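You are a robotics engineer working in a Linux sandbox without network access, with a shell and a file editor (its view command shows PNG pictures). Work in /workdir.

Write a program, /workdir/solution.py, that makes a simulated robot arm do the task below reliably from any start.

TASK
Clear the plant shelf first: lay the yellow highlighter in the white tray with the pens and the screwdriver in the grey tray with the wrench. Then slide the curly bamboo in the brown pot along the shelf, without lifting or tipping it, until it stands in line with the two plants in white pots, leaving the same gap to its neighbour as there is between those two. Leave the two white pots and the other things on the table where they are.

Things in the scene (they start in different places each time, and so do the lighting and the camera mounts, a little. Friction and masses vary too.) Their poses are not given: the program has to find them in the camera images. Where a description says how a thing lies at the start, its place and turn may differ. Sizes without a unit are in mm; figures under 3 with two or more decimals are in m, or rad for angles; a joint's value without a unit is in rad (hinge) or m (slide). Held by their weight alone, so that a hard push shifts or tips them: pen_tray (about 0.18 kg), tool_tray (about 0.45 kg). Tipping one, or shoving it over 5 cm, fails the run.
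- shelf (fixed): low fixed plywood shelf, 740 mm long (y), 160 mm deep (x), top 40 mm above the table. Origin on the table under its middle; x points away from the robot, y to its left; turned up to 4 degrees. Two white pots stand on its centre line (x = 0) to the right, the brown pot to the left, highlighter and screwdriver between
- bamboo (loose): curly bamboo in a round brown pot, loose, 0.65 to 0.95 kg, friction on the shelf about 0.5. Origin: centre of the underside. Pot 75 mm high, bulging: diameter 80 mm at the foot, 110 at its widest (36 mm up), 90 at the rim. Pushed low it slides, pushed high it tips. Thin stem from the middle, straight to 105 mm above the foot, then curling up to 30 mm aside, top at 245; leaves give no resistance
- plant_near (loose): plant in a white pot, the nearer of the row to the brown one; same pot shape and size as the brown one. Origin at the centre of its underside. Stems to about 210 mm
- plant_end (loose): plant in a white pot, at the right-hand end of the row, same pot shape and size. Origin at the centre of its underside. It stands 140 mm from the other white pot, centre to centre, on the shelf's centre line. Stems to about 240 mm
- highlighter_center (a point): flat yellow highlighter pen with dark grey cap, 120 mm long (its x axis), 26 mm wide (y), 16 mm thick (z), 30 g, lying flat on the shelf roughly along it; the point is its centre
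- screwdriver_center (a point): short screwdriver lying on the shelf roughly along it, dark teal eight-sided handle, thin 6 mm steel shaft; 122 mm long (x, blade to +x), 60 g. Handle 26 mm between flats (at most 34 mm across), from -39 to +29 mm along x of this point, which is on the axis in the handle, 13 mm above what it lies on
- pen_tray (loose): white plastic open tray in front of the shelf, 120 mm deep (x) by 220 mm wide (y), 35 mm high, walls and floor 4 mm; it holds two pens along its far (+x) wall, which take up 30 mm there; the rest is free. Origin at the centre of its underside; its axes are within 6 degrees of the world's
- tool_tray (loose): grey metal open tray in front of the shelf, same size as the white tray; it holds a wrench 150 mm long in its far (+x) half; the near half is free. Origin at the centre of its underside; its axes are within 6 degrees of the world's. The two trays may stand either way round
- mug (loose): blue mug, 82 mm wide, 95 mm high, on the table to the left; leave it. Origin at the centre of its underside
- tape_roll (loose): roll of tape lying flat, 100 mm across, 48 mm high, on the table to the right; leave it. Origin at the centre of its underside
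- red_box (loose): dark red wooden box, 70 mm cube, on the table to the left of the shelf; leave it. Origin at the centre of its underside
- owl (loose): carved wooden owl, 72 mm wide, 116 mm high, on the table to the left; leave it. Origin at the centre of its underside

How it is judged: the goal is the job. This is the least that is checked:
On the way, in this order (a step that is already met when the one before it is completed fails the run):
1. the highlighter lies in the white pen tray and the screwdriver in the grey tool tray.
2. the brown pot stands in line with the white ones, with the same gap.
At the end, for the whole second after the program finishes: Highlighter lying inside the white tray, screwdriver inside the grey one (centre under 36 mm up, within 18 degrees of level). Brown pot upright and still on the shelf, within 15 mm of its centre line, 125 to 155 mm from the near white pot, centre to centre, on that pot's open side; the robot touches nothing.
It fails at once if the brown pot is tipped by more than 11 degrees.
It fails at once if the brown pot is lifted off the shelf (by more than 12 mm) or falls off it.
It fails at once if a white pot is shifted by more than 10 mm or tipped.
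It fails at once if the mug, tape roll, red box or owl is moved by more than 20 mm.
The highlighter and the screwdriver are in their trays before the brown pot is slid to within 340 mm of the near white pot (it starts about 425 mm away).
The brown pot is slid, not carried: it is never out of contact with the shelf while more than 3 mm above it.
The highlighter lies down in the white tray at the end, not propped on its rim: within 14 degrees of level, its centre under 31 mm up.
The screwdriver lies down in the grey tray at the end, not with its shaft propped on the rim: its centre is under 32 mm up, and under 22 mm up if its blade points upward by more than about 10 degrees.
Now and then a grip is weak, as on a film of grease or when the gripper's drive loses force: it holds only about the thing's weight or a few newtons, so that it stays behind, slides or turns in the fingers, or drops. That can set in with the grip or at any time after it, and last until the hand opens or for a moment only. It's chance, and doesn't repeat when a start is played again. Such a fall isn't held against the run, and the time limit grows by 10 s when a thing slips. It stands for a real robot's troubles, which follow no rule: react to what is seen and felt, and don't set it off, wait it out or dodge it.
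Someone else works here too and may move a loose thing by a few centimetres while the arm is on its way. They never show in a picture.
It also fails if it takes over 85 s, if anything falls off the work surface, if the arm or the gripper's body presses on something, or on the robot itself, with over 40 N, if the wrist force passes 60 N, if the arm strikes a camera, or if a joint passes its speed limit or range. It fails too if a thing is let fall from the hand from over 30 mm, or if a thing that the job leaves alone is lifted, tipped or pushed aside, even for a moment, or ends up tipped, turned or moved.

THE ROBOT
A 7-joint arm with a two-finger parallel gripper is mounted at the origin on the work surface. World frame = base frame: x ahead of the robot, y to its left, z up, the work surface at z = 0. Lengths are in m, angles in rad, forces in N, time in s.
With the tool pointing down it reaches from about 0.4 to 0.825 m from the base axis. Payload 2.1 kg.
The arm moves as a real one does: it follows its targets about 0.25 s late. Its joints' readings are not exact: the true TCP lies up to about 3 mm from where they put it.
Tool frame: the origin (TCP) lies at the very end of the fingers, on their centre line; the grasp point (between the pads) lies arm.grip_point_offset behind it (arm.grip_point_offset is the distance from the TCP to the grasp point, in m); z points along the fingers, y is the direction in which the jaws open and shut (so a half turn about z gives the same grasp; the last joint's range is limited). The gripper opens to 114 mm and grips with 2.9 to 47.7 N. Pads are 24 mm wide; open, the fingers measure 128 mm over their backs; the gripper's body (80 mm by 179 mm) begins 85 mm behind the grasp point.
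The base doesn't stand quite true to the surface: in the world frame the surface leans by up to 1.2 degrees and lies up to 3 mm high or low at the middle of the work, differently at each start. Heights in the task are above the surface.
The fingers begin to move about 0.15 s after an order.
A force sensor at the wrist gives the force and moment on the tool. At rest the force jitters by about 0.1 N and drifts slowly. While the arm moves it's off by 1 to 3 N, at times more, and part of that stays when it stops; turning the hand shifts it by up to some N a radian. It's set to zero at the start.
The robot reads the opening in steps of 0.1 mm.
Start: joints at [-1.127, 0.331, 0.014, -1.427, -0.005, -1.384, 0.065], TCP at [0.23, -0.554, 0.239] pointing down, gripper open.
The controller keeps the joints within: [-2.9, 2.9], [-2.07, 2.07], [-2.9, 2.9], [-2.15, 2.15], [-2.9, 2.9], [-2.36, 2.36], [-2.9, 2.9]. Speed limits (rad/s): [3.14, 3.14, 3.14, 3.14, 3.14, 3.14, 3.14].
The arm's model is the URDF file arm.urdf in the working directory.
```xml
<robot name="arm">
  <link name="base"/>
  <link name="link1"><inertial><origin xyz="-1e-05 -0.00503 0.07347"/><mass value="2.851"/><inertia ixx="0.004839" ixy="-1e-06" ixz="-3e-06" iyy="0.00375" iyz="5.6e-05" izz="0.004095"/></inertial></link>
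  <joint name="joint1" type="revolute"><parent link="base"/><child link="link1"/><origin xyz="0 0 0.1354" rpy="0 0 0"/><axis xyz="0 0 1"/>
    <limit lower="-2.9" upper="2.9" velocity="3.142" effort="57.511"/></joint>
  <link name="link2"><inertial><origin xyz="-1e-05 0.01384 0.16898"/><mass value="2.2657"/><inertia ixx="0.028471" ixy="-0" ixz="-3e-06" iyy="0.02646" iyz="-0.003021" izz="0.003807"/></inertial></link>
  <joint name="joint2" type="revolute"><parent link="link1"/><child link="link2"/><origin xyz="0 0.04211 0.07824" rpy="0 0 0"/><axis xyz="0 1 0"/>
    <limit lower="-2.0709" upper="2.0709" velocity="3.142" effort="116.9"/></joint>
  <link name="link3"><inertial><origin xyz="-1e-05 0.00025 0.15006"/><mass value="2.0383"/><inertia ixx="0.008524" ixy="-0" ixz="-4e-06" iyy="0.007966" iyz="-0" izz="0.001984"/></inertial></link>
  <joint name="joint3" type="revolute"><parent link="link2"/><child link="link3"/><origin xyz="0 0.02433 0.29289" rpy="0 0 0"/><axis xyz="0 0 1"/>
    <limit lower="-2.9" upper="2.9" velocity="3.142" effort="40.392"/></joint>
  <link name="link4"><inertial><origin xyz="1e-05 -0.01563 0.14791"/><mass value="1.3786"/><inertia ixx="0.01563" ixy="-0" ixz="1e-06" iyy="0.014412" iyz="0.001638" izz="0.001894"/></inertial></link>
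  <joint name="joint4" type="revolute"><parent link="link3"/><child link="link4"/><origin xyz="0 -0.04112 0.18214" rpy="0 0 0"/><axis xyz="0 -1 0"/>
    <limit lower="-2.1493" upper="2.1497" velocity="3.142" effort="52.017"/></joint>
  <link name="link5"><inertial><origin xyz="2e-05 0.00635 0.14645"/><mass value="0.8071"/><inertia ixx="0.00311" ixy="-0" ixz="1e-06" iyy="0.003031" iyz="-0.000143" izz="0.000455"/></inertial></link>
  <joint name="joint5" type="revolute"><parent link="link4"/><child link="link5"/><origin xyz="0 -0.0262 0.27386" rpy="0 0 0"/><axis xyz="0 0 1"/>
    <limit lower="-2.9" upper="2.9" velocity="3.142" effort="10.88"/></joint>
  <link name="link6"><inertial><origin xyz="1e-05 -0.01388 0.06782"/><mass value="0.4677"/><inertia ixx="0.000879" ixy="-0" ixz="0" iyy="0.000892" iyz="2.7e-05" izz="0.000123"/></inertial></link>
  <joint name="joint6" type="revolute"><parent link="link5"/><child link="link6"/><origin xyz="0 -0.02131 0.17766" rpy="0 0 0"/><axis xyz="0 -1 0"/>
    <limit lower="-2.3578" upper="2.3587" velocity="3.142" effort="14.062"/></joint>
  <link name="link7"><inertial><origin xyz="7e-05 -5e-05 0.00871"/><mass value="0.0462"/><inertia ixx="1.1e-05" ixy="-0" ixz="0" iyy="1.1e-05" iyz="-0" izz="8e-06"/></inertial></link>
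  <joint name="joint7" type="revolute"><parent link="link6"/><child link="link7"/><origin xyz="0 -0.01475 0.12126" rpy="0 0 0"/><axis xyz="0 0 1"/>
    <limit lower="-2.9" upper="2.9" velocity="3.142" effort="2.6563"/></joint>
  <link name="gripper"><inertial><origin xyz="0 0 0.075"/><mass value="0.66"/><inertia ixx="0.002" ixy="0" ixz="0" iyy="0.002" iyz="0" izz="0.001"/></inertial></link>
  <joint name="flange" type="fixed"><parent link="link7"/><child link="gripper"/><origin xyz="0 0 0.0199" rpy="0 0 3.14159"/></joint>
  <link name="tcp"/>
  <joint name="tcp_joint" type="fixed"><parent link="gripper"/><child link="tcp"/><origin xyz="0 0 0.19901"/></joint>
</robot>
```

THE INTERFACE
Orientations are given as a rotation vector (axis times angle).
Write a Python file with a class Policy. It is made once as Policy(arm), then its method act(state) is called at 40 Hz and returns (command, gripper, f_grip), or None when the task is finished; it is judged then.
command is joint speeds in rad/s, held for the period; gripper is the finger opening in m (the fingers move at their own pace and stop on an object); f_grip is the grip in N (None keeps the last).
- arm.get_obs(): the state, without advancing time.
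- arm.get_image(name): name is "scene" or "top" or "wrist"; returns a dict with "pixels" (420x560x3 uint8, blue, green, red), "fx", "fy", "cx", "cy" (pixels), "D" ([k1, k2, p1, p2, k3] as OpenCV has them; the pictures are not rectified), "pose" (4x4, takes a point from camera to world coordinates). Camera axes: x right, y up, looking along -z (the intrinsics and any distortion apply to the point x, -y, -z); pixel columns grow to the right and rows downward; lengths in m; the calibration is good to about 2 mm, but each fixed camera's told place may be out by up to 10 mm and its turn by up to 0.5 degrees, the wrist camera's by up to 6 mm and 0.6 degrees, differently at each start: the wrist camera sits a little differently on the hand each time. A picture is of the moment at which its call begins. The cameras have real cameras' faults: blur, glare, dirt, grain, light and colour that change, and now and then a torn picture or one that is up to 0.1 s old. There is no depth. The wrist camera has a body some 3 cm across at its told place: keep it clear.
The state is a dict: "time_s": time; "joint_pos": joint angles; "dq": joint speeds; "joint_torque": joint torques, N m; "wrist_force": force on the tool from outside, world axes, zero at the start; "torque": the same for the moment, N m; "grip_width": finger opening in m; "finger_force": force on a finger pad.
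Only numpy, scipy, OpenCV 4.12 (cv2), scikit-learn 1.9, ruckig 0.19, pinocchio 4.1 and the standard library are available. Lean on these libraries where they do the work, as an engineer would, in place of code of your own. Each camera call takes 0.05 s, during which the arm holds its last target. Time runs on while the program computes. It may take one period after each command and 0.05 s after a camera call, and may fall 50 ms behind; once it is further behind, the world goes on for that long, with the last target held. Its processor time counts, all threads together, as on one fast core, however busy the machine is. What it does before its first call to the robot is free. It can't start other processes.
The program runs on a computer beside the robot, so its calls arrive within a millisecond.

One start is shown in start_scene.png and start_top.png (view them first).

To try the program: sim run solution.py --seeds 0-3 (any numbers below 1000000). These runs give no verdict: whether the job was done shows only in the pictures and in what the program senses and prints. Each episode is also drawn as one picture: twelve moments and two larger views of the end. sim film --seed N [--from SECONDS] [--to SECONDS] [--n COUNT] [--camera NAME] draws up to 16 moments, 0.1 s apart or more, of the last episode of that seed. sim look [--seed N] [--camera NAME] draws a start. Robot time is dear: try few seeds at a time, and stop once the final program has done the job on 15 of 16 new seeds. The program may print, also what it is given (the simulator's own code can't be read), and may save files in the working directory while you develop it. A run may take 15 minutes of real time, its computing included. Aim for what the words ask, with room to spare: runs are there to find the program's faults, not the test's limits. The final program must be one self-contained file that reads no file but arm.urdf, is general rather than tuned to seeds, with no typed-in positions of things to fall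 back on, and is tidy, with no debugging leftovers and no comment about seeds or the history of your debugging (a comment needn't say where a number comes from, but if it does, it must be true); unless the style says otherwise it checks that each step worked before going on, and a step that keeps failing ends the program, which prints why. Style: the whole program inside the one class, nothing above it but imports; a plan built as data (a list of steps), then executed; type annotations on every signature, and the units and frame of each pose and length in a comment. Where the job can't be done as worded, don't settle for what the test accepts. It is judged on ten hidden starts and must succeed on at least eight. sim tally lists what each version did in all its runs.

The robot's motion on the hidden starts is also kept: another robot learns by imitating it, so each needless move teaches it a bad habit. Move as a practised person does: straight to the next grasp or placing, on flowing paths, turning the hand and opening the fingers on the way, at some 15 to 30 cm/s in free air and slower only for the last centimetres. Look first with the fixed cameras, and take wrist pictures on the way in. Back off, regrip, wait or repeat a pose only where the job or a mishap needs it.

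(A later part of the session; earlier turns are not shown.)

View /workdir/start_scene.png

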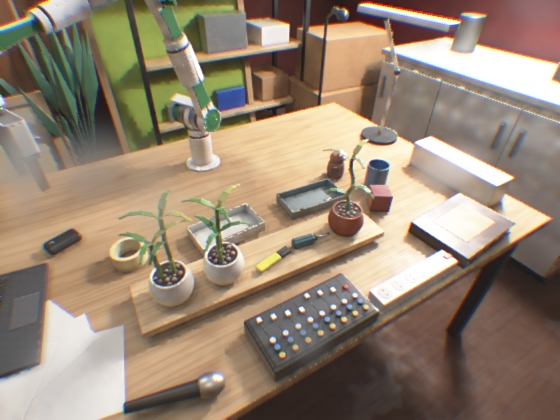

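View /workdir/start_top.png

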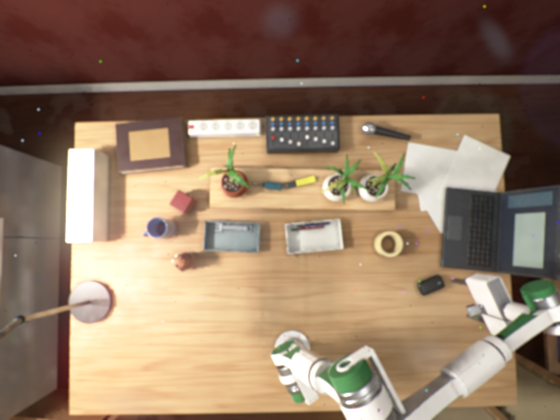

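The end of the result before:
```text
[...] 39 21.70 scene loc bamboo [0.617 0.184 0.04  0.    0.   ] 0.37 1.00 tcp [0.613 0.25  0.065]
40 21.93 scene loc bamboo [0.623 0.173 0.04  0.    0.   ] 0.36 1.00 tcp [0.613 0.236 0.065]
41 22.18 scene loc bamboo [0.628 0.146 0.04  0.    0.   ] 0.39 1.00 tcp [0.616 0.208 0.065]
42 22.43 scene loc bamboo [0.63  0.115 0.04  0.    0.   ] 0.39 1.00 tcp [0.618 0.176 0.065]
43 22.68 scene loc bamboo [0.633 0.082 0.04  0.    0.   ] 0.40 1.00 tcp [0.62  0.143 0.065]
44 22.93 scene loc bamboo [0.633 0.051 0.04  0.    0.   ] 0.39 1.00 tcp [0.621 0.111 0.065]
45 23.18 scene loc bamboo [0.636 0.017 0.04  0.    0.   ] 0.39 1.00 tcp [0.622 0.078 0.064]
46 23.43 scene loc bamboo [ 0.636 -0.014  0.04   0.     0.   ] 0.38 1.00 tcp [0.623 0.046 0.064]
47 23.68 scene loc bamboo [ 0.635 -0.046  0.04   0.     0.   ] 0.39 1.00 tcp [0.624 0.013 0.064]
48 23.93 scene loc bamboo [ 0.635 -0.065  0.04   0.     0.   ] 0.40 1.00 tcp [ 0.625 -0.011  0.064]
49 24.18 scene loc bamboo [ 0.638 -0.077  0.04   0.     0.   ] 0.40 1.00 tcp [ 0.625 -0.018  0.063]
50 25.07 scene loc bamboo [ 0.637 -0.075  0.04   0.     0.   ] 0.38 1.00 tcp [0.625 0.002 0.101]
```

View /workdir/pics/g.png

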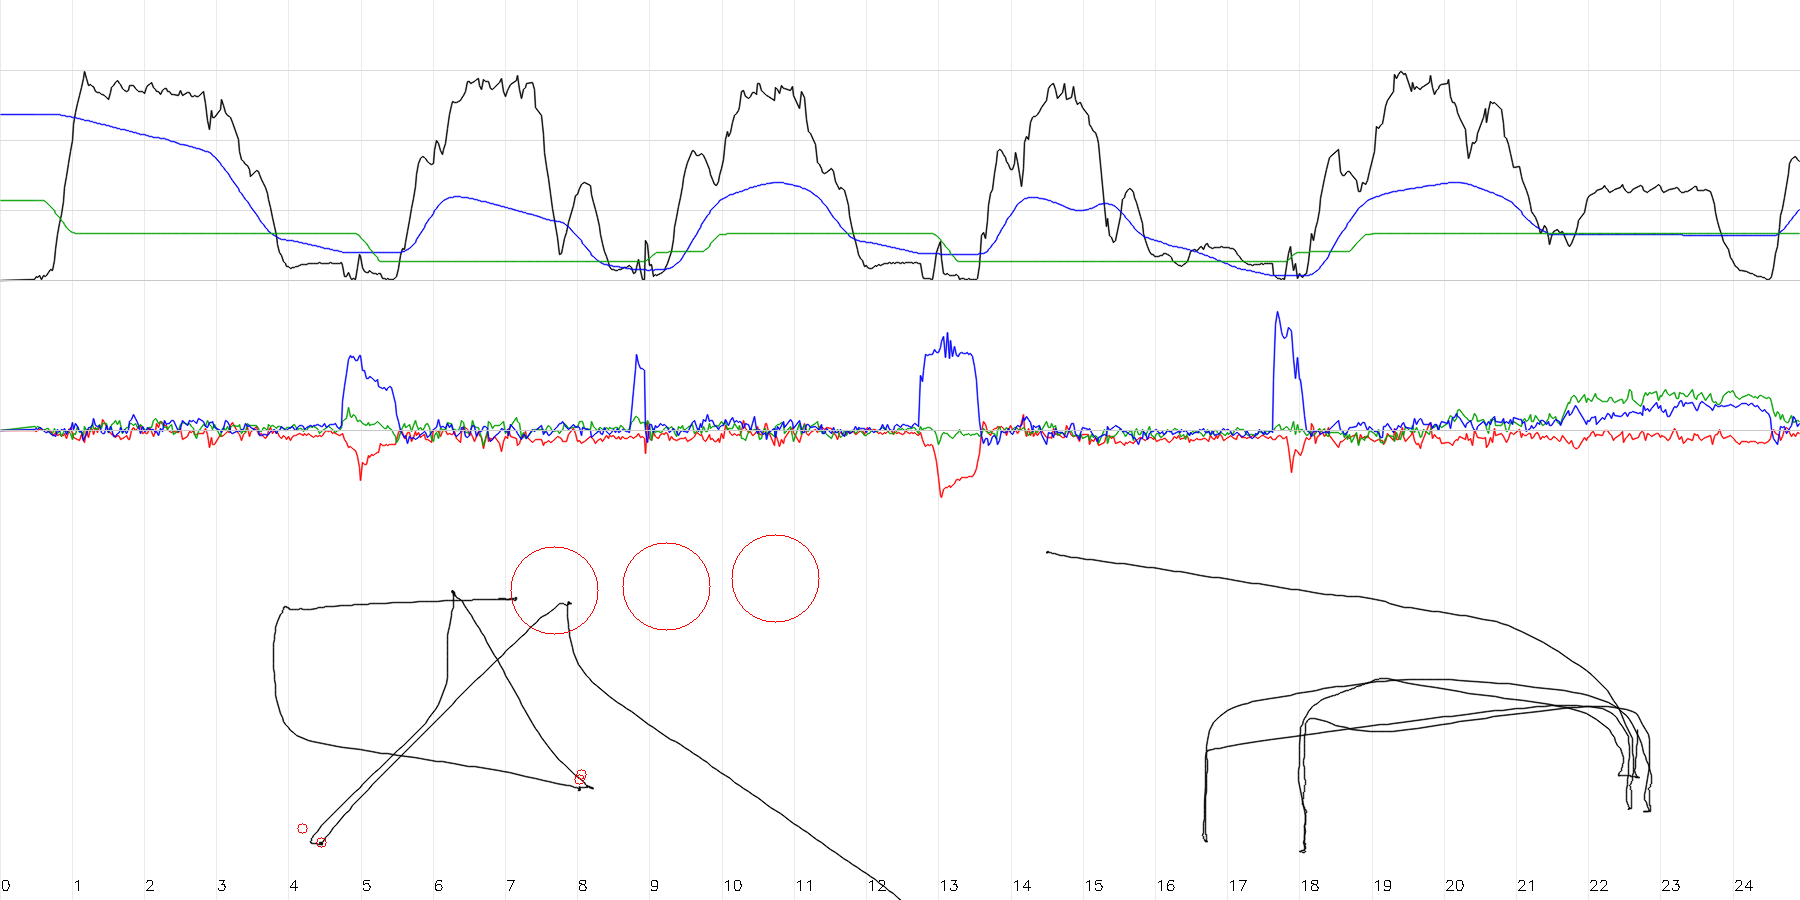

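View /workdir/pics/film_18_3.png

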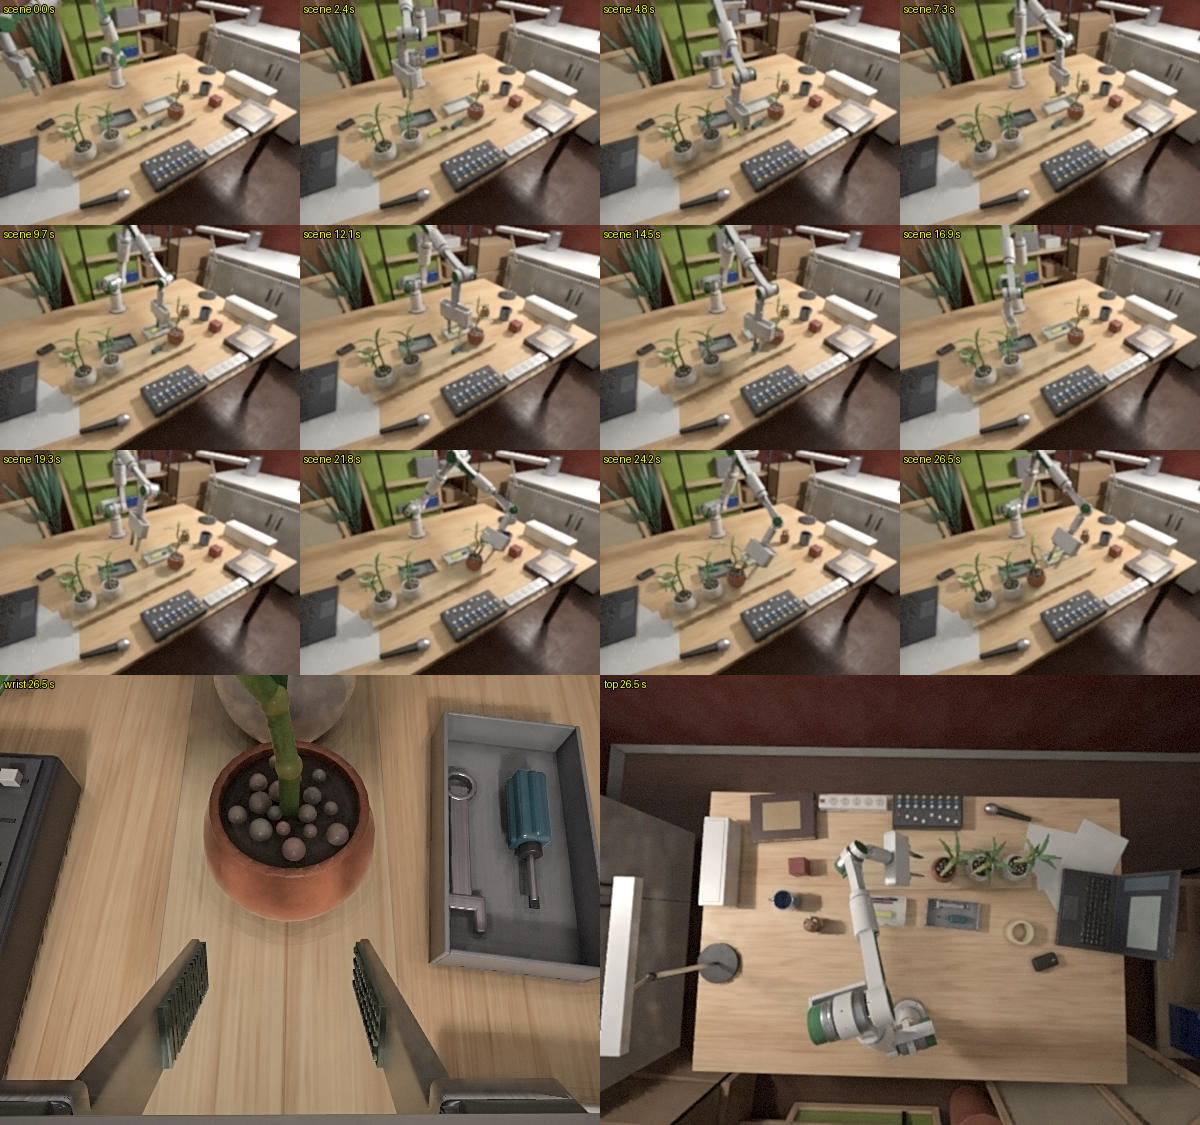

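```bash
cd /workdir; cat > t5.py <<'E'
import sys,pickle,glob,numpy as np,cv2,time
from solution import Policy
from t1 import draw
np.set_printoptions(precision=1,suppress=True,linewidth=170)
P=Policy(None);out=[]
def V(R,i): return P.View(**{k:x for k,x in R['V'][i].items() if k not in('cam','t','i')})
Rs=[pickle.load(open(f,'rb')) for f in sorted(glob.glob('data/r_*'))[-5:]]
if __name__=='__main__':
  for j,R in enumerate(Rs):
    for i,n,p,s,se,k in R['M']:
        if k=='loc' and n in P.TRAY_OF and R['V'][i]['cam']=='wrist' and p[2]<.035:
            v=V(R,i);img=v.pixels[...,:3].copy();draw(P,v,{n:p},img);cv2.putText(img,f'{s:.2f}',(130,20),0,.7,(255,0,0),2);out.append(img[:,120:420])
  H=[m for m in Rs[2]['M'] if m[5]=='hand'];out+=[V(Rs[2],H[k][0]).pixels[:,120:420,:3] for k in (0,1)]
  cv2.imwrite('pics/w.png',np.vstack([np.hstack(out[i:i+6]) for i in (0,6)]))
  b=P.parts['bamboo']
  for name,parts in dict(now=b,more=[P.Part(b[0].points,b[0].tint,80),P.Part(b[1].points,b[1].tint,32)],body=[P.Part(b[0].points,b[0].tint,80)],soft=[P.Part(b[0].points,(0,-2.5,2.5),80),P.Part(b[1].points,(0,2,-2),32)],blue=[P.Part(b[0].points,(0,-4,3),80),P.Part(b[1].points,(1,1.5,-2.5),32)]).items():
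    P.parts['bamboo']=parts;o=[]
    for R in Rs:
        M=[m for m in R['M'] if m[1]=='bamboo' and R['V'][m[0]]['cam']=='scene'];F=[P.locate(V(R,m[0]),'bamboo',m[2],.01) for m in M]
        X=np.array([f.pose[:2] for f in F]);T=np.array([R['V'][m[0]]['tcp'][:2,3] for m in M]);d=np.abs(X[:,1]-X[0,1]);st=d<.008;mv=d>.05;mv[-1]=False
        e=(T-X)[mv];A=np.c_[np.ones(mv.sum()),T[mv,1]];e=e-A@np.linalg.lstsq(A,e,rcond=None)[0]
        o.append(f"{X[st].std(0)*1e3} {e.std(0)*1e3} {np.mean([f.score for f in F]):.2f}")
    print(name,' | '.join(o))
E
python t5.py
```

View /workdir/pics/w.png

```text
now [0.6 0.7] [0.7 1.2] 0.46 | [1.5 1.8] [1.5 1.7] 0.42 | [1.2 2.6] [0.6 0.6] 0.50 | [0.8 1.6] [0.7 0.8] 0.45 | [2.6 1.2] [0.7 1.4] 0.38
more [0.5 0.6] [0.7 1.4] 0.46 | [0.9 2. ] [1.4 1.4] 0.44 | [1.  2.3] [0.2 0.4] 0.50 | [0.8 0.8] [0.5 0.6] 0.45 | [1.6 0.4] [0.9 1.5] 0.39
body [0.3 0.7] [0.7 1.5] 0.54 | [0.8 2.1] [1.  1.5] 0.60 | [0.7 2.4] [0.2 0.4] 0.62 | [0.4 1. ] [0.8 0.9] 0.65 | [1. 2.] [0.5 0.6] 0.55
soft [0.5 0.6] [0.8 1.3] 0.32 | [0.7 2. ] [1.  1.5] 0.31 | [1.1 2.6] [0.3 0.4] 0.36 | [0.8 0.9] [0.5 0.5] 0.34 | [1.1 2.4] [0.4 1.5] 0.27
blue [0.5 0.5] [0.7 1.3] 0.50 | [0.6 1.8] [1.4 1.3] 0.45 | [0.9 2.5] [0.2 0.4] 0.54 | [0.6 0.7] [0.6 0.7] 0.47 | [1.1 0.4] [1.8 0.8] 0.40
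```

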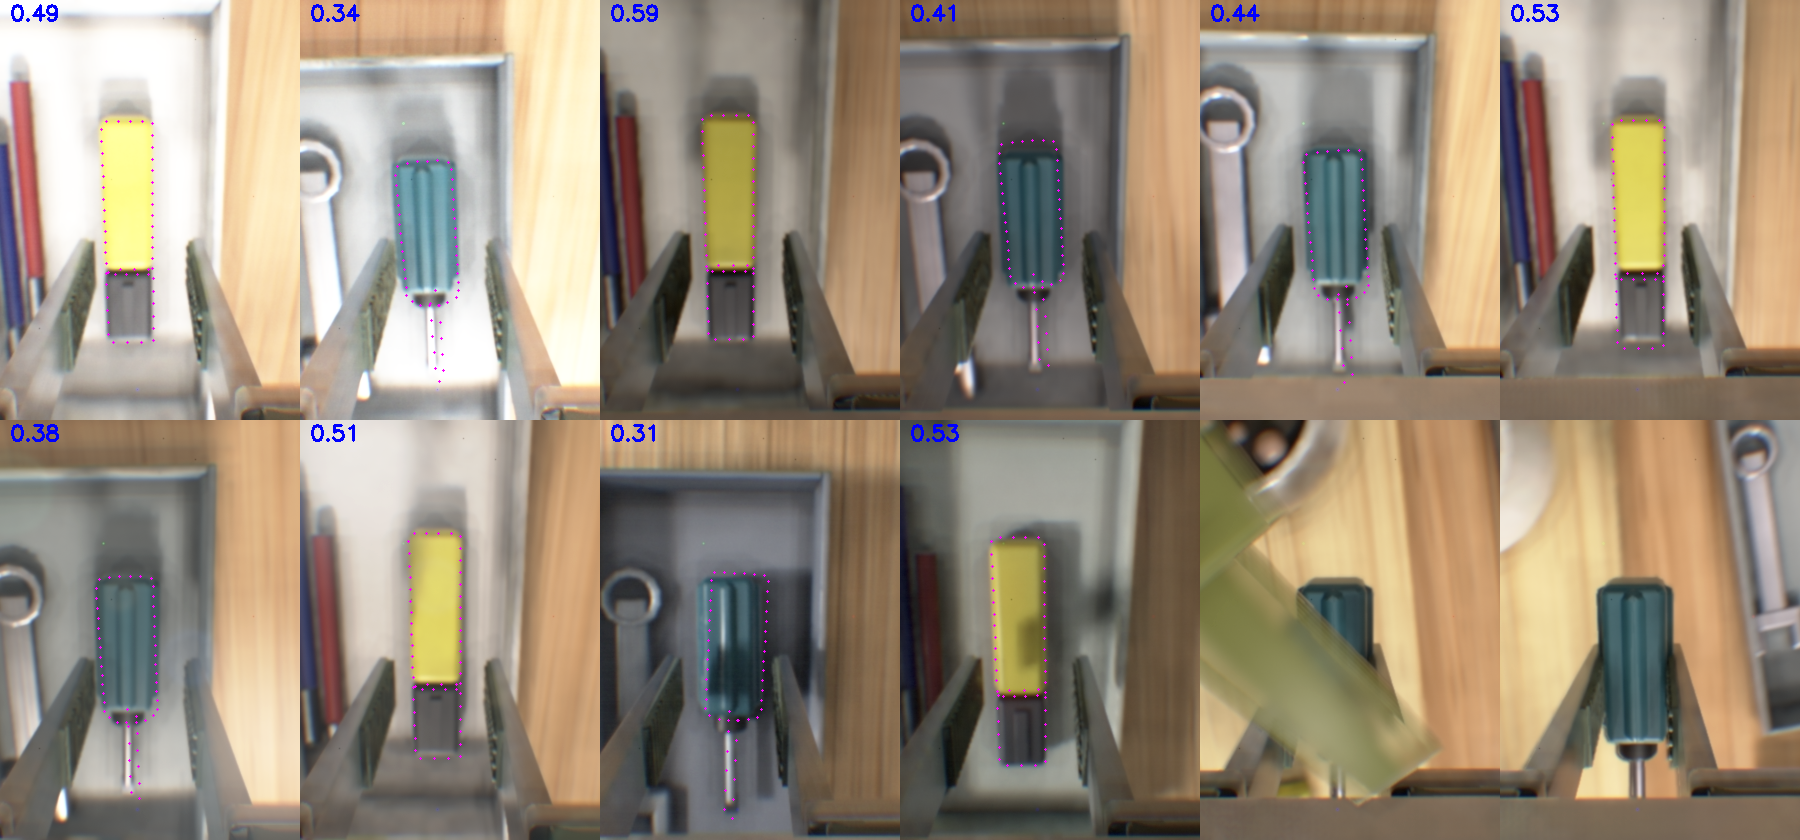

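```bash
cd /workdir; cat > t6.py <<'E'
from t5 import *
import itertools
def lathe(profile,sides):
    an=(np.arange(sides)+.5)*2*np.pi/sides;return np.array([(r*np.cos(a),r*np.sin(a),z) for z,r in profile for a in an])[:,::-1]
S=[(V(R,m[0]),m[2]) for R in Rs for m in R['M'] if m[1]=='screwdriver' and m[5]=='loc' and m[4]>.75 and R['V'][m[0]]['cam']=='wrist']
sh=P.parts['screwdriver'][1];res=[]
for r,x1,t in itertools.product((.0145,.0155,.0165),(.018,.022,.026),((1,2,-3.5),(1,3,-4.3))):
    P.parts['screwdriver']=[P.Part(lathe([(-.038,r),(x1,r)],8),t,40),sh]
    sc=np.array([P.locate(v,'screwdriver',p,.009).score for v,p in S]);tr=np.array([p[2]<.035 for v,p in S]);print(r,x1,t,round(sc[~tr].mean(),3),np.round(sc[tr]*100))
import types
for R in Rs:
    a=types.SimpleNamespace(get_obs=lambda:R['L'][-1]['st'],get_image=lambda n:R['end'][n]);Q=Policy(a);o=[]
    b=Q.parts['bamboo'];Q.parts['bamboo']=[P.Part(b[0].points,b[0].tint,80)]
    for c in ('scene','top'):
        v=Q.look(c);X=[Q.locate(v,n,R['poses'][n],.025).pose[:2] for n in Q.POTS];o.append((X[0]-2*X[1]+X[2])*1e3)
    print(o)
E
python t6.py
```

```text
0.0145 0.018 (1, 2, -3.5) 0.579 [41. 39. 44. 37. 44.]
0.0145 0.018 (1, 3, -4.3) 0.606 [49. 43. 47. 41. 45.]
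0.0145 0.022 (1, 2, -3.5) 0.607 [45. 44. 48. 42. 42.]
0.0145 0.022 (1, 3, -4.3) 0.632 [49. 48. 52. 44. 45.]
0.0145 0.026 (1, 2, -3.5) 0.594 [43. 44. 46. 41. 47.]
0.0145 0.026 (1, 3, -4.3) 0.62 [47. 48. 50. 40. 49.]
0.0155 0.018 (1, 2, -3.5) 0.593 [50. 50. 51. 41. 46.]
0.0155 0.018 (1, 3, -4.3) 0.615 [52. 53. 53. 43. 48.]
0.0155 0.022 (1, 2, -3.5) 0.609 [52. 56. 55. 46. 45.]
0.0155 0.022 (1, 3, -4.3) 0.631 [54. 59. 57. 49. 49.]
0.0155 0.026 (1, 2, -3.5) 0.584 [49. 54. 52. 41. 50.]
0.0155 0.026 (1, 3, -4.3) 0.607 [52. 56. 55. 44. 54.]
0.0165 0.018 (1, 2, -3.5) 0.575 [50. 53. 53. 43. 45.]
0.0165 0.018 (1, 3, -4.3) 0.594 [52. 55. 55. 45. 48.]
0.0165 0.022 (1, 2, -3.5) 0.588 [51. 58. 55. 47. 47.]
0.0165 0.022 (1, 3, -4.3) 0.609 [54. 60. 51. 49. 52.]
0.0165 0.026 (1, 2, -3.5) 0.552 [46. 55. 50. 42. 49.]
0.0165 0.026 (1, 3, -4.3) 0.571 [48. 58. 53. 44. 52.]
[array([ 1.4, -4.1]), array([3.4, 0.9])]
[array([-6.9,  4.6]), array([-0.9,  8.6])]
[array([-6.1,  1.8]), array([-2.1,  1.8])]
[array([-4.8,  1.3]), array([-6.8,  5.3])]
[array([-5.3,  5.6]), array([-3.3, -0.4])]
```

```bash
cd /workdir; cat > gt.py <<'E'
import pickle,numpy as np,cv2,sys
from solution import Policy
np.set_printoptions(precision=1,suppress=True,linewidth=170)
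def truth(f,film):
    P=Policy(None);R=pickle.load(open(f,'rb'));w=[v for v in R['V'] if v['cam']=='wrist'][0]
    img=cv2.resize(cv2.imread(film)[-450:,:600],(560,420),interpolation=cv2.INTER_AREA)
    h=R['L'][-1]['plan'];T=np.eye(4);T[:3,:3]=P.hand_axes(h);T[:3,3]=h[:3];M=T@np.linalg.inv(w['tcp'])
    v=P.View(cv2.cvtColor(img,0),w['matrix'],w['distortion'],w['axes']@M[:3,:3].T,M[:3,:3]@w['eye']+M[:3,3],T)
    P.plane=R['plane'];g=R['poses']['bamboo'].copy();g[2]=.04+P.table(g)
    b=P.parts['bamboo'];P.parts['bamboo']=[P.Part(b[0].points,(0,-5,5),120)];p=P.locate(v,'bamboo',g,.02).pose
    pt=P.rectify(v,p[:3],np.array([220,260]),.0005)[...,:3];G=np.clip(cv2.Sobel(np.log(pt+10),-1,1,0),-.3,.3)[200:460];best=[]
    for an in np.arange(-.1,.1,.002):
        W=cv2.warpAffine(G,np.array([[1,an,-60*an],[0,1,0]]),(441,260),flags=cv2.INTER_LINEAR|cv2.WARP_INVERSE_MAP);pr=np.linalg.norm(W.mean(0),axis=1)
        best.append(max((pr[i]+pr[i+k],i,k,an) for i in range(30,90) for k in range(310,331)))
    s,i,k,an=max(best);pt=np.uint8(pt).copy()
    for x in (i,i+k): cv2.line(pt,(x,260),(int(x+an*200),460),(255,0,255))
    return -(i+k/2-220)*.5,k*.5,pt
if __name__=='__main__':
    import re
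    txt=open(sys.argv[1]).read();fs=re.findall(r'data/r_\S+',txt);fl=re.findall(r'/workdir/pics/\S+',txt);out=[]
    for f,m in zip(fs,fl):
        x,wd,pt=truth(f,m);print(m,'pot x off the shelf centre line %.1f mm (shelf depth seen %.0f)'%(x,wd));out.append(pt)
    cv2.imwrite('pics/w.png',np.hstack(out[:5]))
E
cat > r1.txt <<'E'
data/r_1799225010.536_4437.pkl /workdir/pics/film_14_0.png
data/r_1799225240.841_7712.pkl /workdir/pics/film_18_1.png
data/r_1799225238.828_7709.pkl /workdir/pics/film_18_2.png
data/r_1799225236.109_7714.pkl /workdir/pics/film_18_3.png
data/r_1799225237.556_7710.pkl /workdir/pics/film_18_4.png
E
python gt.py r1.txt
```

View /workdir/pics/w.png

```text
/workdir/pics/film_14_0.png pot x off the shelf centre line -0.2 mm (shelf depth seen 158)
/workdir/pics/film_18_1.png pot x off the shelf centre line -0.0 mm (shelf depth seen 160)
/workdir/pics/film_18_2.png pot x off the shelf centre line -15.2 mm (shelf depth seen 164)
/workdir/pics/film_18_3.png pot x off the shelf centre line 7.2 mm (shelf depth seen 162)
/workdir/pics/film_18_4.png pot x off the shelf centre line -9.2 mm (shelf depth seen 162)
```

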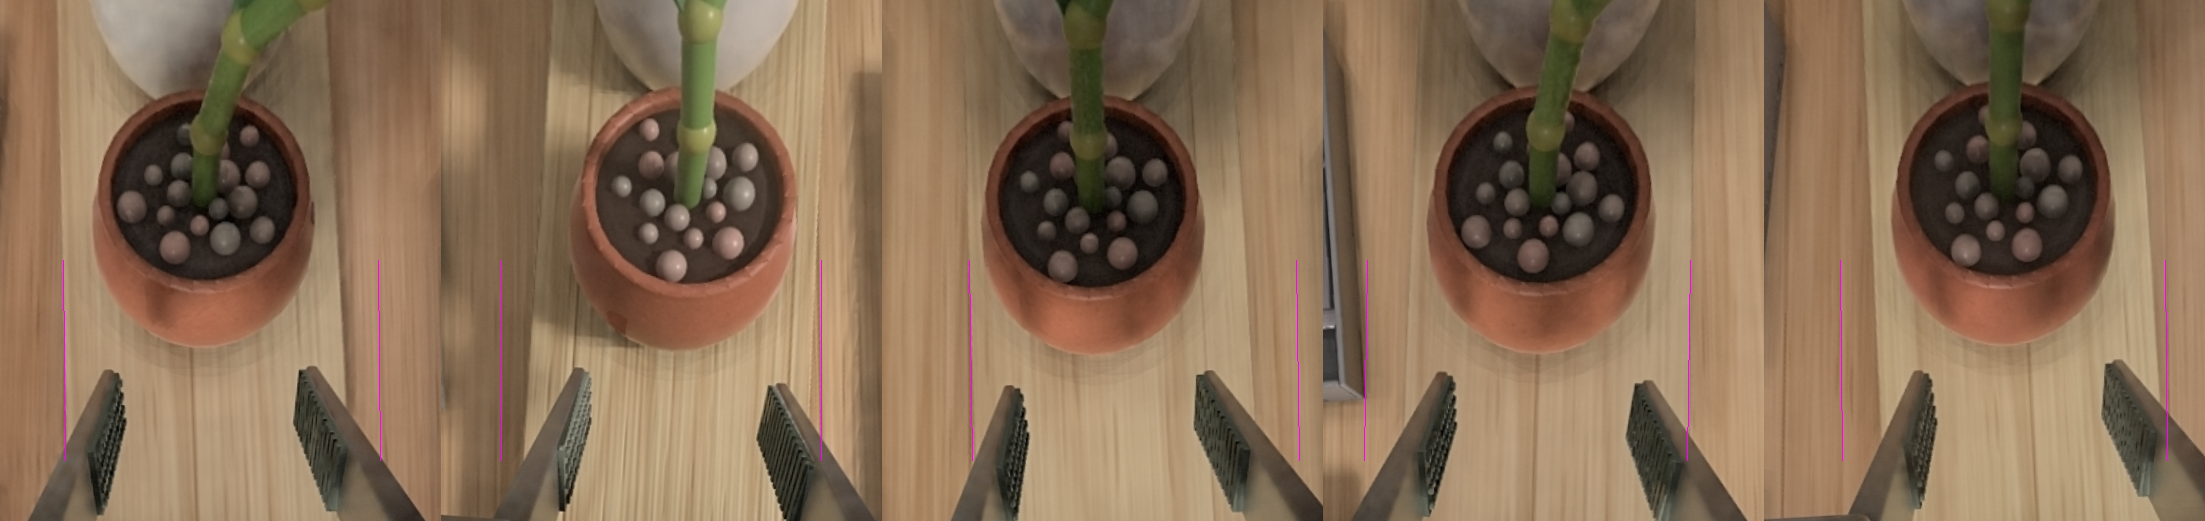

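```bash
cd /workdir; python - <<'E'
from ed import edit
edit([
('[self.Part(pot, (0, -5, 5), 40), self.Part(soil, (0, 4, -4), 16)]','[self.Part(pot, (0, -5, 5), 80)]'),
('[self.Part(pot, (6, 0, -6), 40), self.Part(soil, (0, 0, -2), 16)]','[self.Part(pot, (6, 0, -6), 64), self.Part(soil, (0, 0, -2), 16)]'),
('lathe([(-0.039, 0.0145), (0.029, 0.0145)], 8)[:, ::-1], (1, 2, -3.5)','lathe([(-0.038, 0.0155), (0.022, 0.0155)], 8)[:, ::-1], (1, 3, -4.3)'),
('return tint > around + 0.68 * (own - around)','return tint > around + self.OWN_COLOUR[item] * (own - around)'),
('    FREE_UP_TO =','    OWN_COLOUR = {"highlighter": 0.5, "screwdriver": 0.68}  # share of its tint that no background has\n    FREE_UP_TO ='),
('''        sighting = (0.0, 0.0)
        if overlap(hold.area) < 0.8:''','''        sighting, unchanged = (0.0, 0.0), max(overlap(hold.area), overlap(self.modelled_area(view, 0.0, 0.0)))
        if unchanged < 0.8:'''),
('''            if best > overlap(hold.area) + 0.08:
                sighting = tuple(shifted)
''','''            if best < 0.65:
                return  # a leaf is in the way
            if best > unchanged + 0.1:
                sighting = tuple(shifted)
'''),
('''        if len(seen) and len(modelled):
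''','''        if 0.7 * len(modelled) < len(seen) < 1.3 * len(modelled):
'''),
('heights[-1] + 0.0015, goal','heights[-1] + 0.003, goal'),
('''        if felt and item not in self.strayed:
''','''        level = self.poses[item][2]  # m, world height of its centre
        if felt and item not in self.strayed:
            level = self.actual()[2] - self.PAD_HALF * abs(np.sin(hand[4])) + self.AXIS_HEIGHT[item]
'''),
('''        floor = self.planned()[2] - 0.0015 - self.PAD_HALF * abs(np.sin(hand[4]))
        rise = (floor + self.AXIS_HEIGHT[item] if felt else self.poses[item][2]) - self.planned()[2]
        self.take_hold(item, hand[4], rise)
''','''        self.take_hold(item, hand[4], level - self.actual()[2])
'''),
('np.median(offsets[-3:], axis=0)','np.median(offsets[-5:], axis=0)'),
('POT_TOLERANCE = 0.008','POT_TOLERANCE = 0.009'),
('''        yield from self.withdraw(self.CARRY, 0.0005)
''','''        yield from self.withdraw(self.CARRY, 0.0005)
        yield from self.arrive(0.015)
'''),
])
edit([("a=dict(scene=","a=dict(wrist=s.arm.get_image('wrist'),scene="),("top=s.arm.get_image('top'))","top=s.arm.get_image('top'),st=st)")],'dbg.txt')
s=open('gt.py').read();a=s.index("w=[v for");b=s.index("    P.plane")
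s=s[:a]+"import types\n    P.arm=types.SimpleNamespace(get_obs=lambda:R['end']['st'],get_image=lambda n:R['end'][n]);v=P.look('wrist')\n"+s[b:]
s=s.replace("range(310,331)","range(314,327)").replace("np.hstack(out[:5])","cv2.resize(np.vstack([np.hstack((out+[out[0]*0]*8)[i:i+4]) for i in range(0,len(out),4)]),None,fx=.8,fy=.8)")
open('gt.py','w').write(s)
E
python t4.py | cut -c1-420; python t1.py | grep -E "FAIL|bamboo|screw| t " | cut -c1-130| head -40
cat solution.py dbg.txt > dev.py; sim run dev.py --seeds 5-12 | tee r2.txt; python gt.py r2.txt
```

View /workdir/pics/w.png

```text
[array([ 1., -2.]), ('h', 1.0, [0.0, 0.0], 0.002), ('h', 0.99, [0.0, 0.0], 0.002), ('h', 0.99, [0.0, 0.0], 0.002), ('h', 0.99, [0.0, 0.0], 0.002), ('h', 0.98, [0.0, 0.0], 0.002), ('h', 0.97, [0.0, 0.0], 0.002), array([1., 4.]), ('s', 1.0, [0.0, 0.0], 0.002), ('s', 0.98, [0.0, 0.0], 0.002), ('s', 0.97, [0.0, 0.0], 0.002), ('s', 0.81, [0.0, 0.0], 0.002), ('s', 0.9, [0.0, 0.0], 0.002)]
  bamboo       0.34 0.56 0.22 [0.627 0.186 0.   ] [-0.027  0.012  0.   ]
  screwdriver  0.54 0.51 0.59 [0.655 0.02  1.637] [-0.021  0.008  0.   ]
  t 0.2 [(np.float64(0.142), np.float64(0.014)), (np.float64(0.1342), np.float64(0.052))]
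  bamboo       0.56 0.69 0.44 [0.664 0.18  0.   ] [-0.018  0.005  0.   ]
  screwdriver  0.46 0.27 0.66 [ 0.637 -0.089  1.643] [-0.013 -0.001 -0.084]
  t 0.2 [(np.float64(0.139), np.float64(0.007)), (np.float64(0.1382), np.float64(0.051))]
  bamboo       0.54 0.64 0.34 [0.601 0.138 0.   ] [0.011 0.004 0.   ]
  screwdriver  0.52 0.42 0.59 [ 0.618 -0.001  1.88 ] [-0.001  0.01   0.028]
  t 0.18 [(np.float64(0.1381), np.float64(-0.043)), (np.float64(0.1392), np.float64(-0.057))]
  bamboo       0.53 0.56 0.53 [0.613 0.193 0.   ] [ 0.013 -0.019  0.   ]
  screwdriver  0.56 0.55 0.58 [ 0.615 -0.084  1.706] [ 0.017 -0.018  0.028]
  t 0.19 [(np.float64(0.1363), np.float64(-0.066)), (np.float64(0.1403), np.float64(-0.064))]
  bamboo       0.58 0.64 0.55 [0.653 0.2   0.   ] [-0.013  0.006  0.   ]
  screwdriver  0.53 0.44 0.58 [ 0.664 -0.096  1.309] [-0.002 -0.001  0.028]
  t 0.18 [(np.float64(0.1421), np.float64(0.035)), (np.float64(0.1383), np.float64(0.065))]
  bamboo       0.55 0.53 0.56 [0.647 0.222 0.   ] [-0.005 -0.004  0.   ]
  screwdriver  0.60 0.56 0.62 [0.645 0.049 1.299] [ 0.001 -0.003  0.   ]
  t 0.19 [(np.float64(0.139), np.float64(0.007)), (np.float64(0.1371), np.float64(0.044))]
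  bamboo       0.50 0.52 0.53 [0.614 0.192 0.   ] [0.005 0.005 0.   ]
  screwdriver  0.57 0.45 0.66 [0.64  0.016 1.524] [0.005 0.006 0.028]
  t 0.19 [(np.float64(0.139), np.float64(-0.007)), (np.float64(0.138), np.float64(0.007))]
  bamboo       0.40 0.52 0.30 [0.624 0.221 0.   ] [ 0.    -0.001  0.   ]
  screwdriver  0.62 0.53 0.67 [0.616 0.061 1.26 ] [-0.008  0.013 -0.028]
  t 0.19 [(np.float64(0.14), np.float64(0.014)), (np.float64(0.1411), np.float64(0.035))]
  bamboo       0.49 0.41 0.61 [0.607 0.313 0.   ] [ 0.013 -0.002  0.   ]
  screwdriver  0.59 0.51 0.73 [0.609 0.04  1.468] [ 0.018 -0.002 -0.028]
  t 0.18 [(np.float64(0.1371), np.float64(-0.029)), (np.float64(0.1401), np.float64(-0.029))]
  bamboo       0.48 0.60 0.38 [0.628 0.209 0.   ] [-0.016  0.003  0.   ]
  screwdriver  0.55 0.53 0.57 [0.629 0.045 1.76 ] [-0.014  0.002  0.084]
  t 0.19 [(np.float64(0.1391), np.float64(-0.029)), (np.float64(0.137), np.float64(-0.015))]
  bamboo       0.42 0.55 0.27 [0.615 0.155 0.   ] [ 0.017 -0.015  0.   ]
  screwdriver  0.58 0.52 0.59 [ 0.606 -0.118  1.787] [ 0.006 -0.006  0.   ]
  t 0.19 [(np.float64(0.141), np.float64(0.0)), (np.float64(0.1351), np.float64(0.037))]
  bamboo       0.56 0.54 0.58 [0.608 0.258 0.   ] [0.    0.011 0.   ]
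  screwdriver  0.58 0.52 0.67 [0.584 0.098 1.777] [0.002 0.011 0.   ]
  t 0.18 [(np.float64(0.1401), np.float64(0.029)), (np.float64(0.1372), np.float64(0.058))]
seed 5: ran (26.19 s, 0.14 s of it while the program computed)
  peaks (forces smoothed over 0.04 s; joint_speed as a share of its limit): {'wrist_N': 15.68, 'joint_speed': 0.33}
  printed:
    The bamboo stands 1.4 mm from its place.
    The shelf is cleared and the bamboo is in line.
    data/r_1799225428.431_21813.pkl
seed 6: ran (24.28 s, 0.16 s of it while the program computed)
  peaks (forces smoothed over 0.04 s; joint_speed as a share of its limit): {'wrist_N': 14.32, 'joint_speed': 0.26}
  printed:
    The bamboo stands 5.0 mm from its place.
    The shelf is cleared and the bamboo is in line.
    data/r_1799225425.868_21815.pkl
seed 7: ran (25.3 s, 0.15 s of it while the program computed)
  peaks (forces smoothed over 0.04 s; joint_speed as a share of its limit): {'wrist_N': 12.65, 'joint_speed': 0.31}
  printed:
    The bamboo stands 1.3 mm from its place.
    The shelf is cleared and the bamboo is in line.
    data/r_1799225428.119_21819.pkl
seed 8: ran (26.46 s, 0.16 s of it while the program computed)
  peaks (forces smoothed over 0.04 s; joint_speed as a share of its limit): {'wrist_N': 15.89, 'joint_speed': 0.31}
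  printed:
    The bamboo stands 0.7 mm from its place.
    The shelf is cleared and the bamboo is in line.
    data/r_1799225429.768_21818.pkl
seed 9: ran (24.21 s, 0.11 s of it while the program computed)
  peaks (forces smoothed over 0.04 s; joint_speed as a share of its limit): {'wrist_N': 16.84, 'joint_speed': 0.27}
  printed:
    The bamboo stands 2.1 mm from its place.
    The shelf is cleared and the bamboo is in line.
    data/r_1799225469.741_1052.pkl
seed 10: ran (26.19 s, 0.17 s of it while the program computed)
  peaks (forces smoothed over 0.04 s; joint_speed as a share of its limit): {'wrist_N': 13.82, 'joint_speed': 0.37}
  printed:
    The bamboo stands 1.8 mm from its place.
    The shelf is cleared and the bamboo is in line.
    data/r_1799225470.707_1718.pkl
seed 11: ran (24.27 s, 0.24 s of it while the program computed)
  peaks (forces smoothed over 0.04 s; joint_speed as a share of its limit): {'wrist_N': 15.17, 'joint_speed': 0.24}
  printed:
    The bamboo stands 1.1 mm from its place.
    The shelf is cleared and the bamboo is in line.
    data/r_1799225469.336_1762.pkl
seed 12: ran (24.43 s, 0.16 s of it while the program computed)
  peaks (forces smoothed over 0.04 s; joint_speed as a share of its limit): {'wrist_N': 13.49, 'joint_speed': 0.3}
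  printed:
    The bamboo stands 2.7 mm from its place.
    The shelf is cleared and the bamboo is in line.
    data/r_1799225471.644_1927.pkl
seed 5 drawn, picture: /workdir/pics/film_26_5.png
seed 6 drawn, picture: /workdir/pics/film_26_6.png
seed 7 drawn, picture: /workdir/pics/film_26_7.png
seed 8 drawn, picture: /workdir/pics/film_26_8.png
seed 9 drawn, picture: /workdir/pics/film_26_9.png
seed 10 drawn, picture: /workdir/pics/film_26_10.png
seed 11 drawn, picture: /workdir/pics/film_26_11.png
seed 12 drawn, picture: /workdir/pics/film_26_12.png
8 run
/workdir/pics/film_26_5.png pot x off the shelf centre line -1.0 mm (shelf depth seen 158)
/workdir/pics/film_26_6.png pot x off the shelf centre line 1.0 mm (shelf depth seen 162)
/workdir/pics/film_26_7.png pot x off the shelf centre line -1.8 mm (shelf depth seen 158)
/workdir/pics/film_26_8.png pot x off the shelf centre line -1.0 mm (shelf depth seen 157)
/workdir/pics/film_26_9.png pot x off the shelf centre line -3.8 mm (shelf depth seen 160)
/workdir/pics/film_26_10.png pot x off the shelf centre line -3.0 mm (shelf depth seen 160)
/workdir/pics/film_26_11.png pot x off the shelf centre line 15.5 mm (shelf depth seen 159)
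/workdir/pics/film_26_12.png pot x off the shelf centre line -10.8 mm (shelf depth seen 162)
Traceback (most recent call last):
  File "/workdir/t4.py", line 9, in <module>
    cur=n;P.look=lambda c:v;h=P.hand_pose(v.tcp);P.halt(h);P.poses[n]=np.array([0,0,0,h[3]+1.57,0]);P.take_hold(n,p[3],p[2]);o.append(P.hold.offset.round())
                                                                                                                                      ^^^^^^^^^^^^^^^^^^^
AttributeError: 'float' object has no attribute 'round'
```

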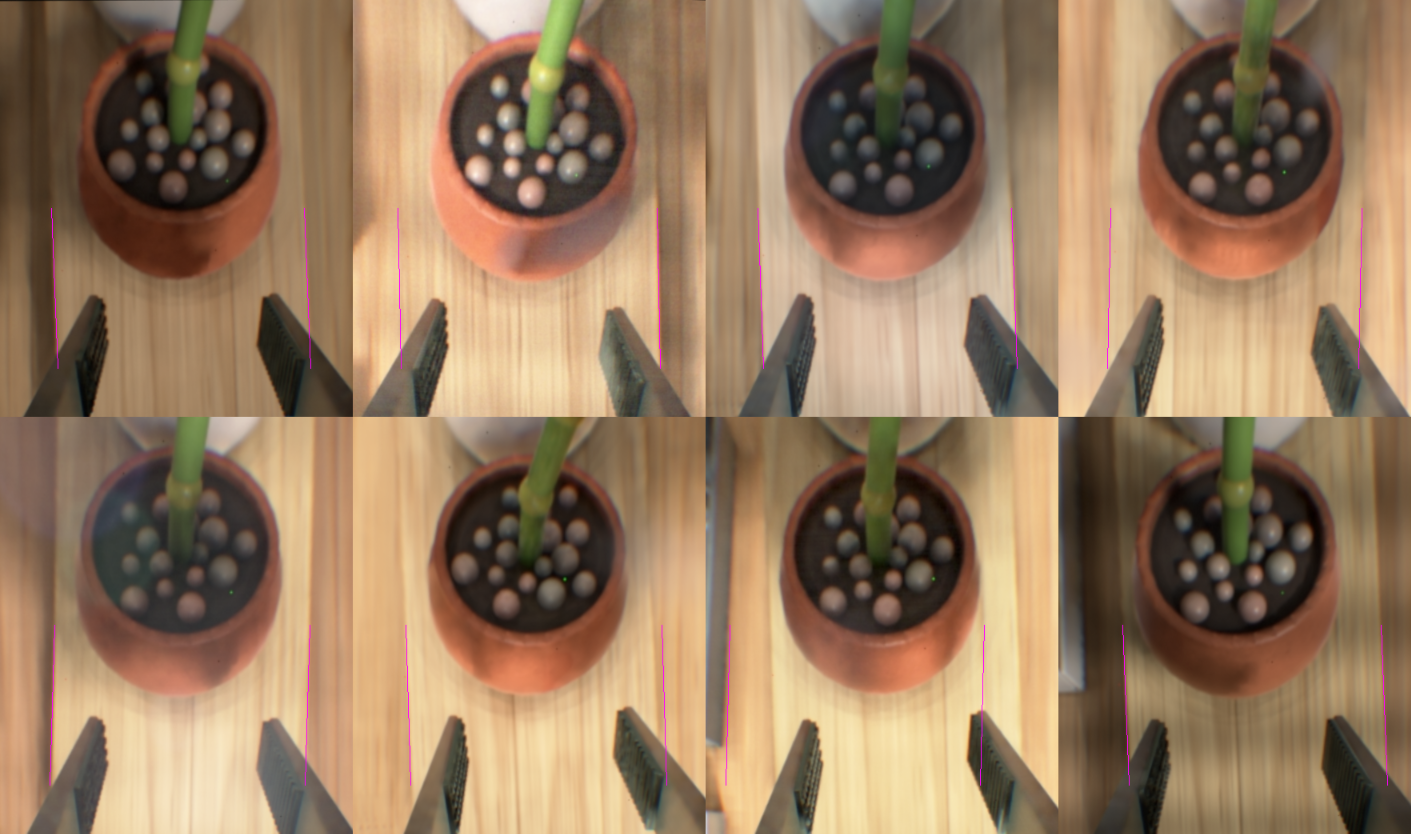

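```bash
cd /workdir; cat > t7.py <<'E'
import pickle,re,numpy as np,cv2,types
from solution import Policy
from t1 import draw
np.set_printoptions(precision=1,suppress=True,linewidth=170)
P=Policy(None)
def V(R,i): return P.View(**{k:x for k,x in R['V'][i].items() if k not in('cam','t','i')})
Rs=[pickle.load(open(f,'rb')) for f in re.findall(r'data/r_\S+',open('r2.txt').read())]
if __name__=='__main__':
  out=[]
  for R in Rs[2:]:
    v=V(R,len(R['V'])-1);c=np.r_[R['scene']['plant_near'],.04];pt=np.uint8(P.rectify(v,c,np.array([150,260]),.0009)[...,:3]).copy()
    for n in P.POTS:
        for part in P.parts[n]:
            for q in (P.outline(part,np.r_[R['scene'][n],.04,0,0],v.eye,.04)[0]-c[:2])/.0009+[150,260]: cv2.circle(pt,tuple(np.int32(q+.5)),1,(255,0,255),-1)
    a,b=R['scene']['plant_end'],R['scene']['plant_near']
    for o in (-.08,.08): cv2.line(pt,*[tuple(np.int32((b+k*(b-a)+[o,0]-c[:2])/.0009+[150,260])) for k in (-2,2)],(255,0,0))
    out.append(pt)
  cv2.imwrite('pics/w.png',cv2.resize(np.vstack([np.hstack(out[:3]),np.hstack(out[3:])]),None,fx=1.7,fy=1.7))
E
python t7.py
```

View /workdir/pics/w.png

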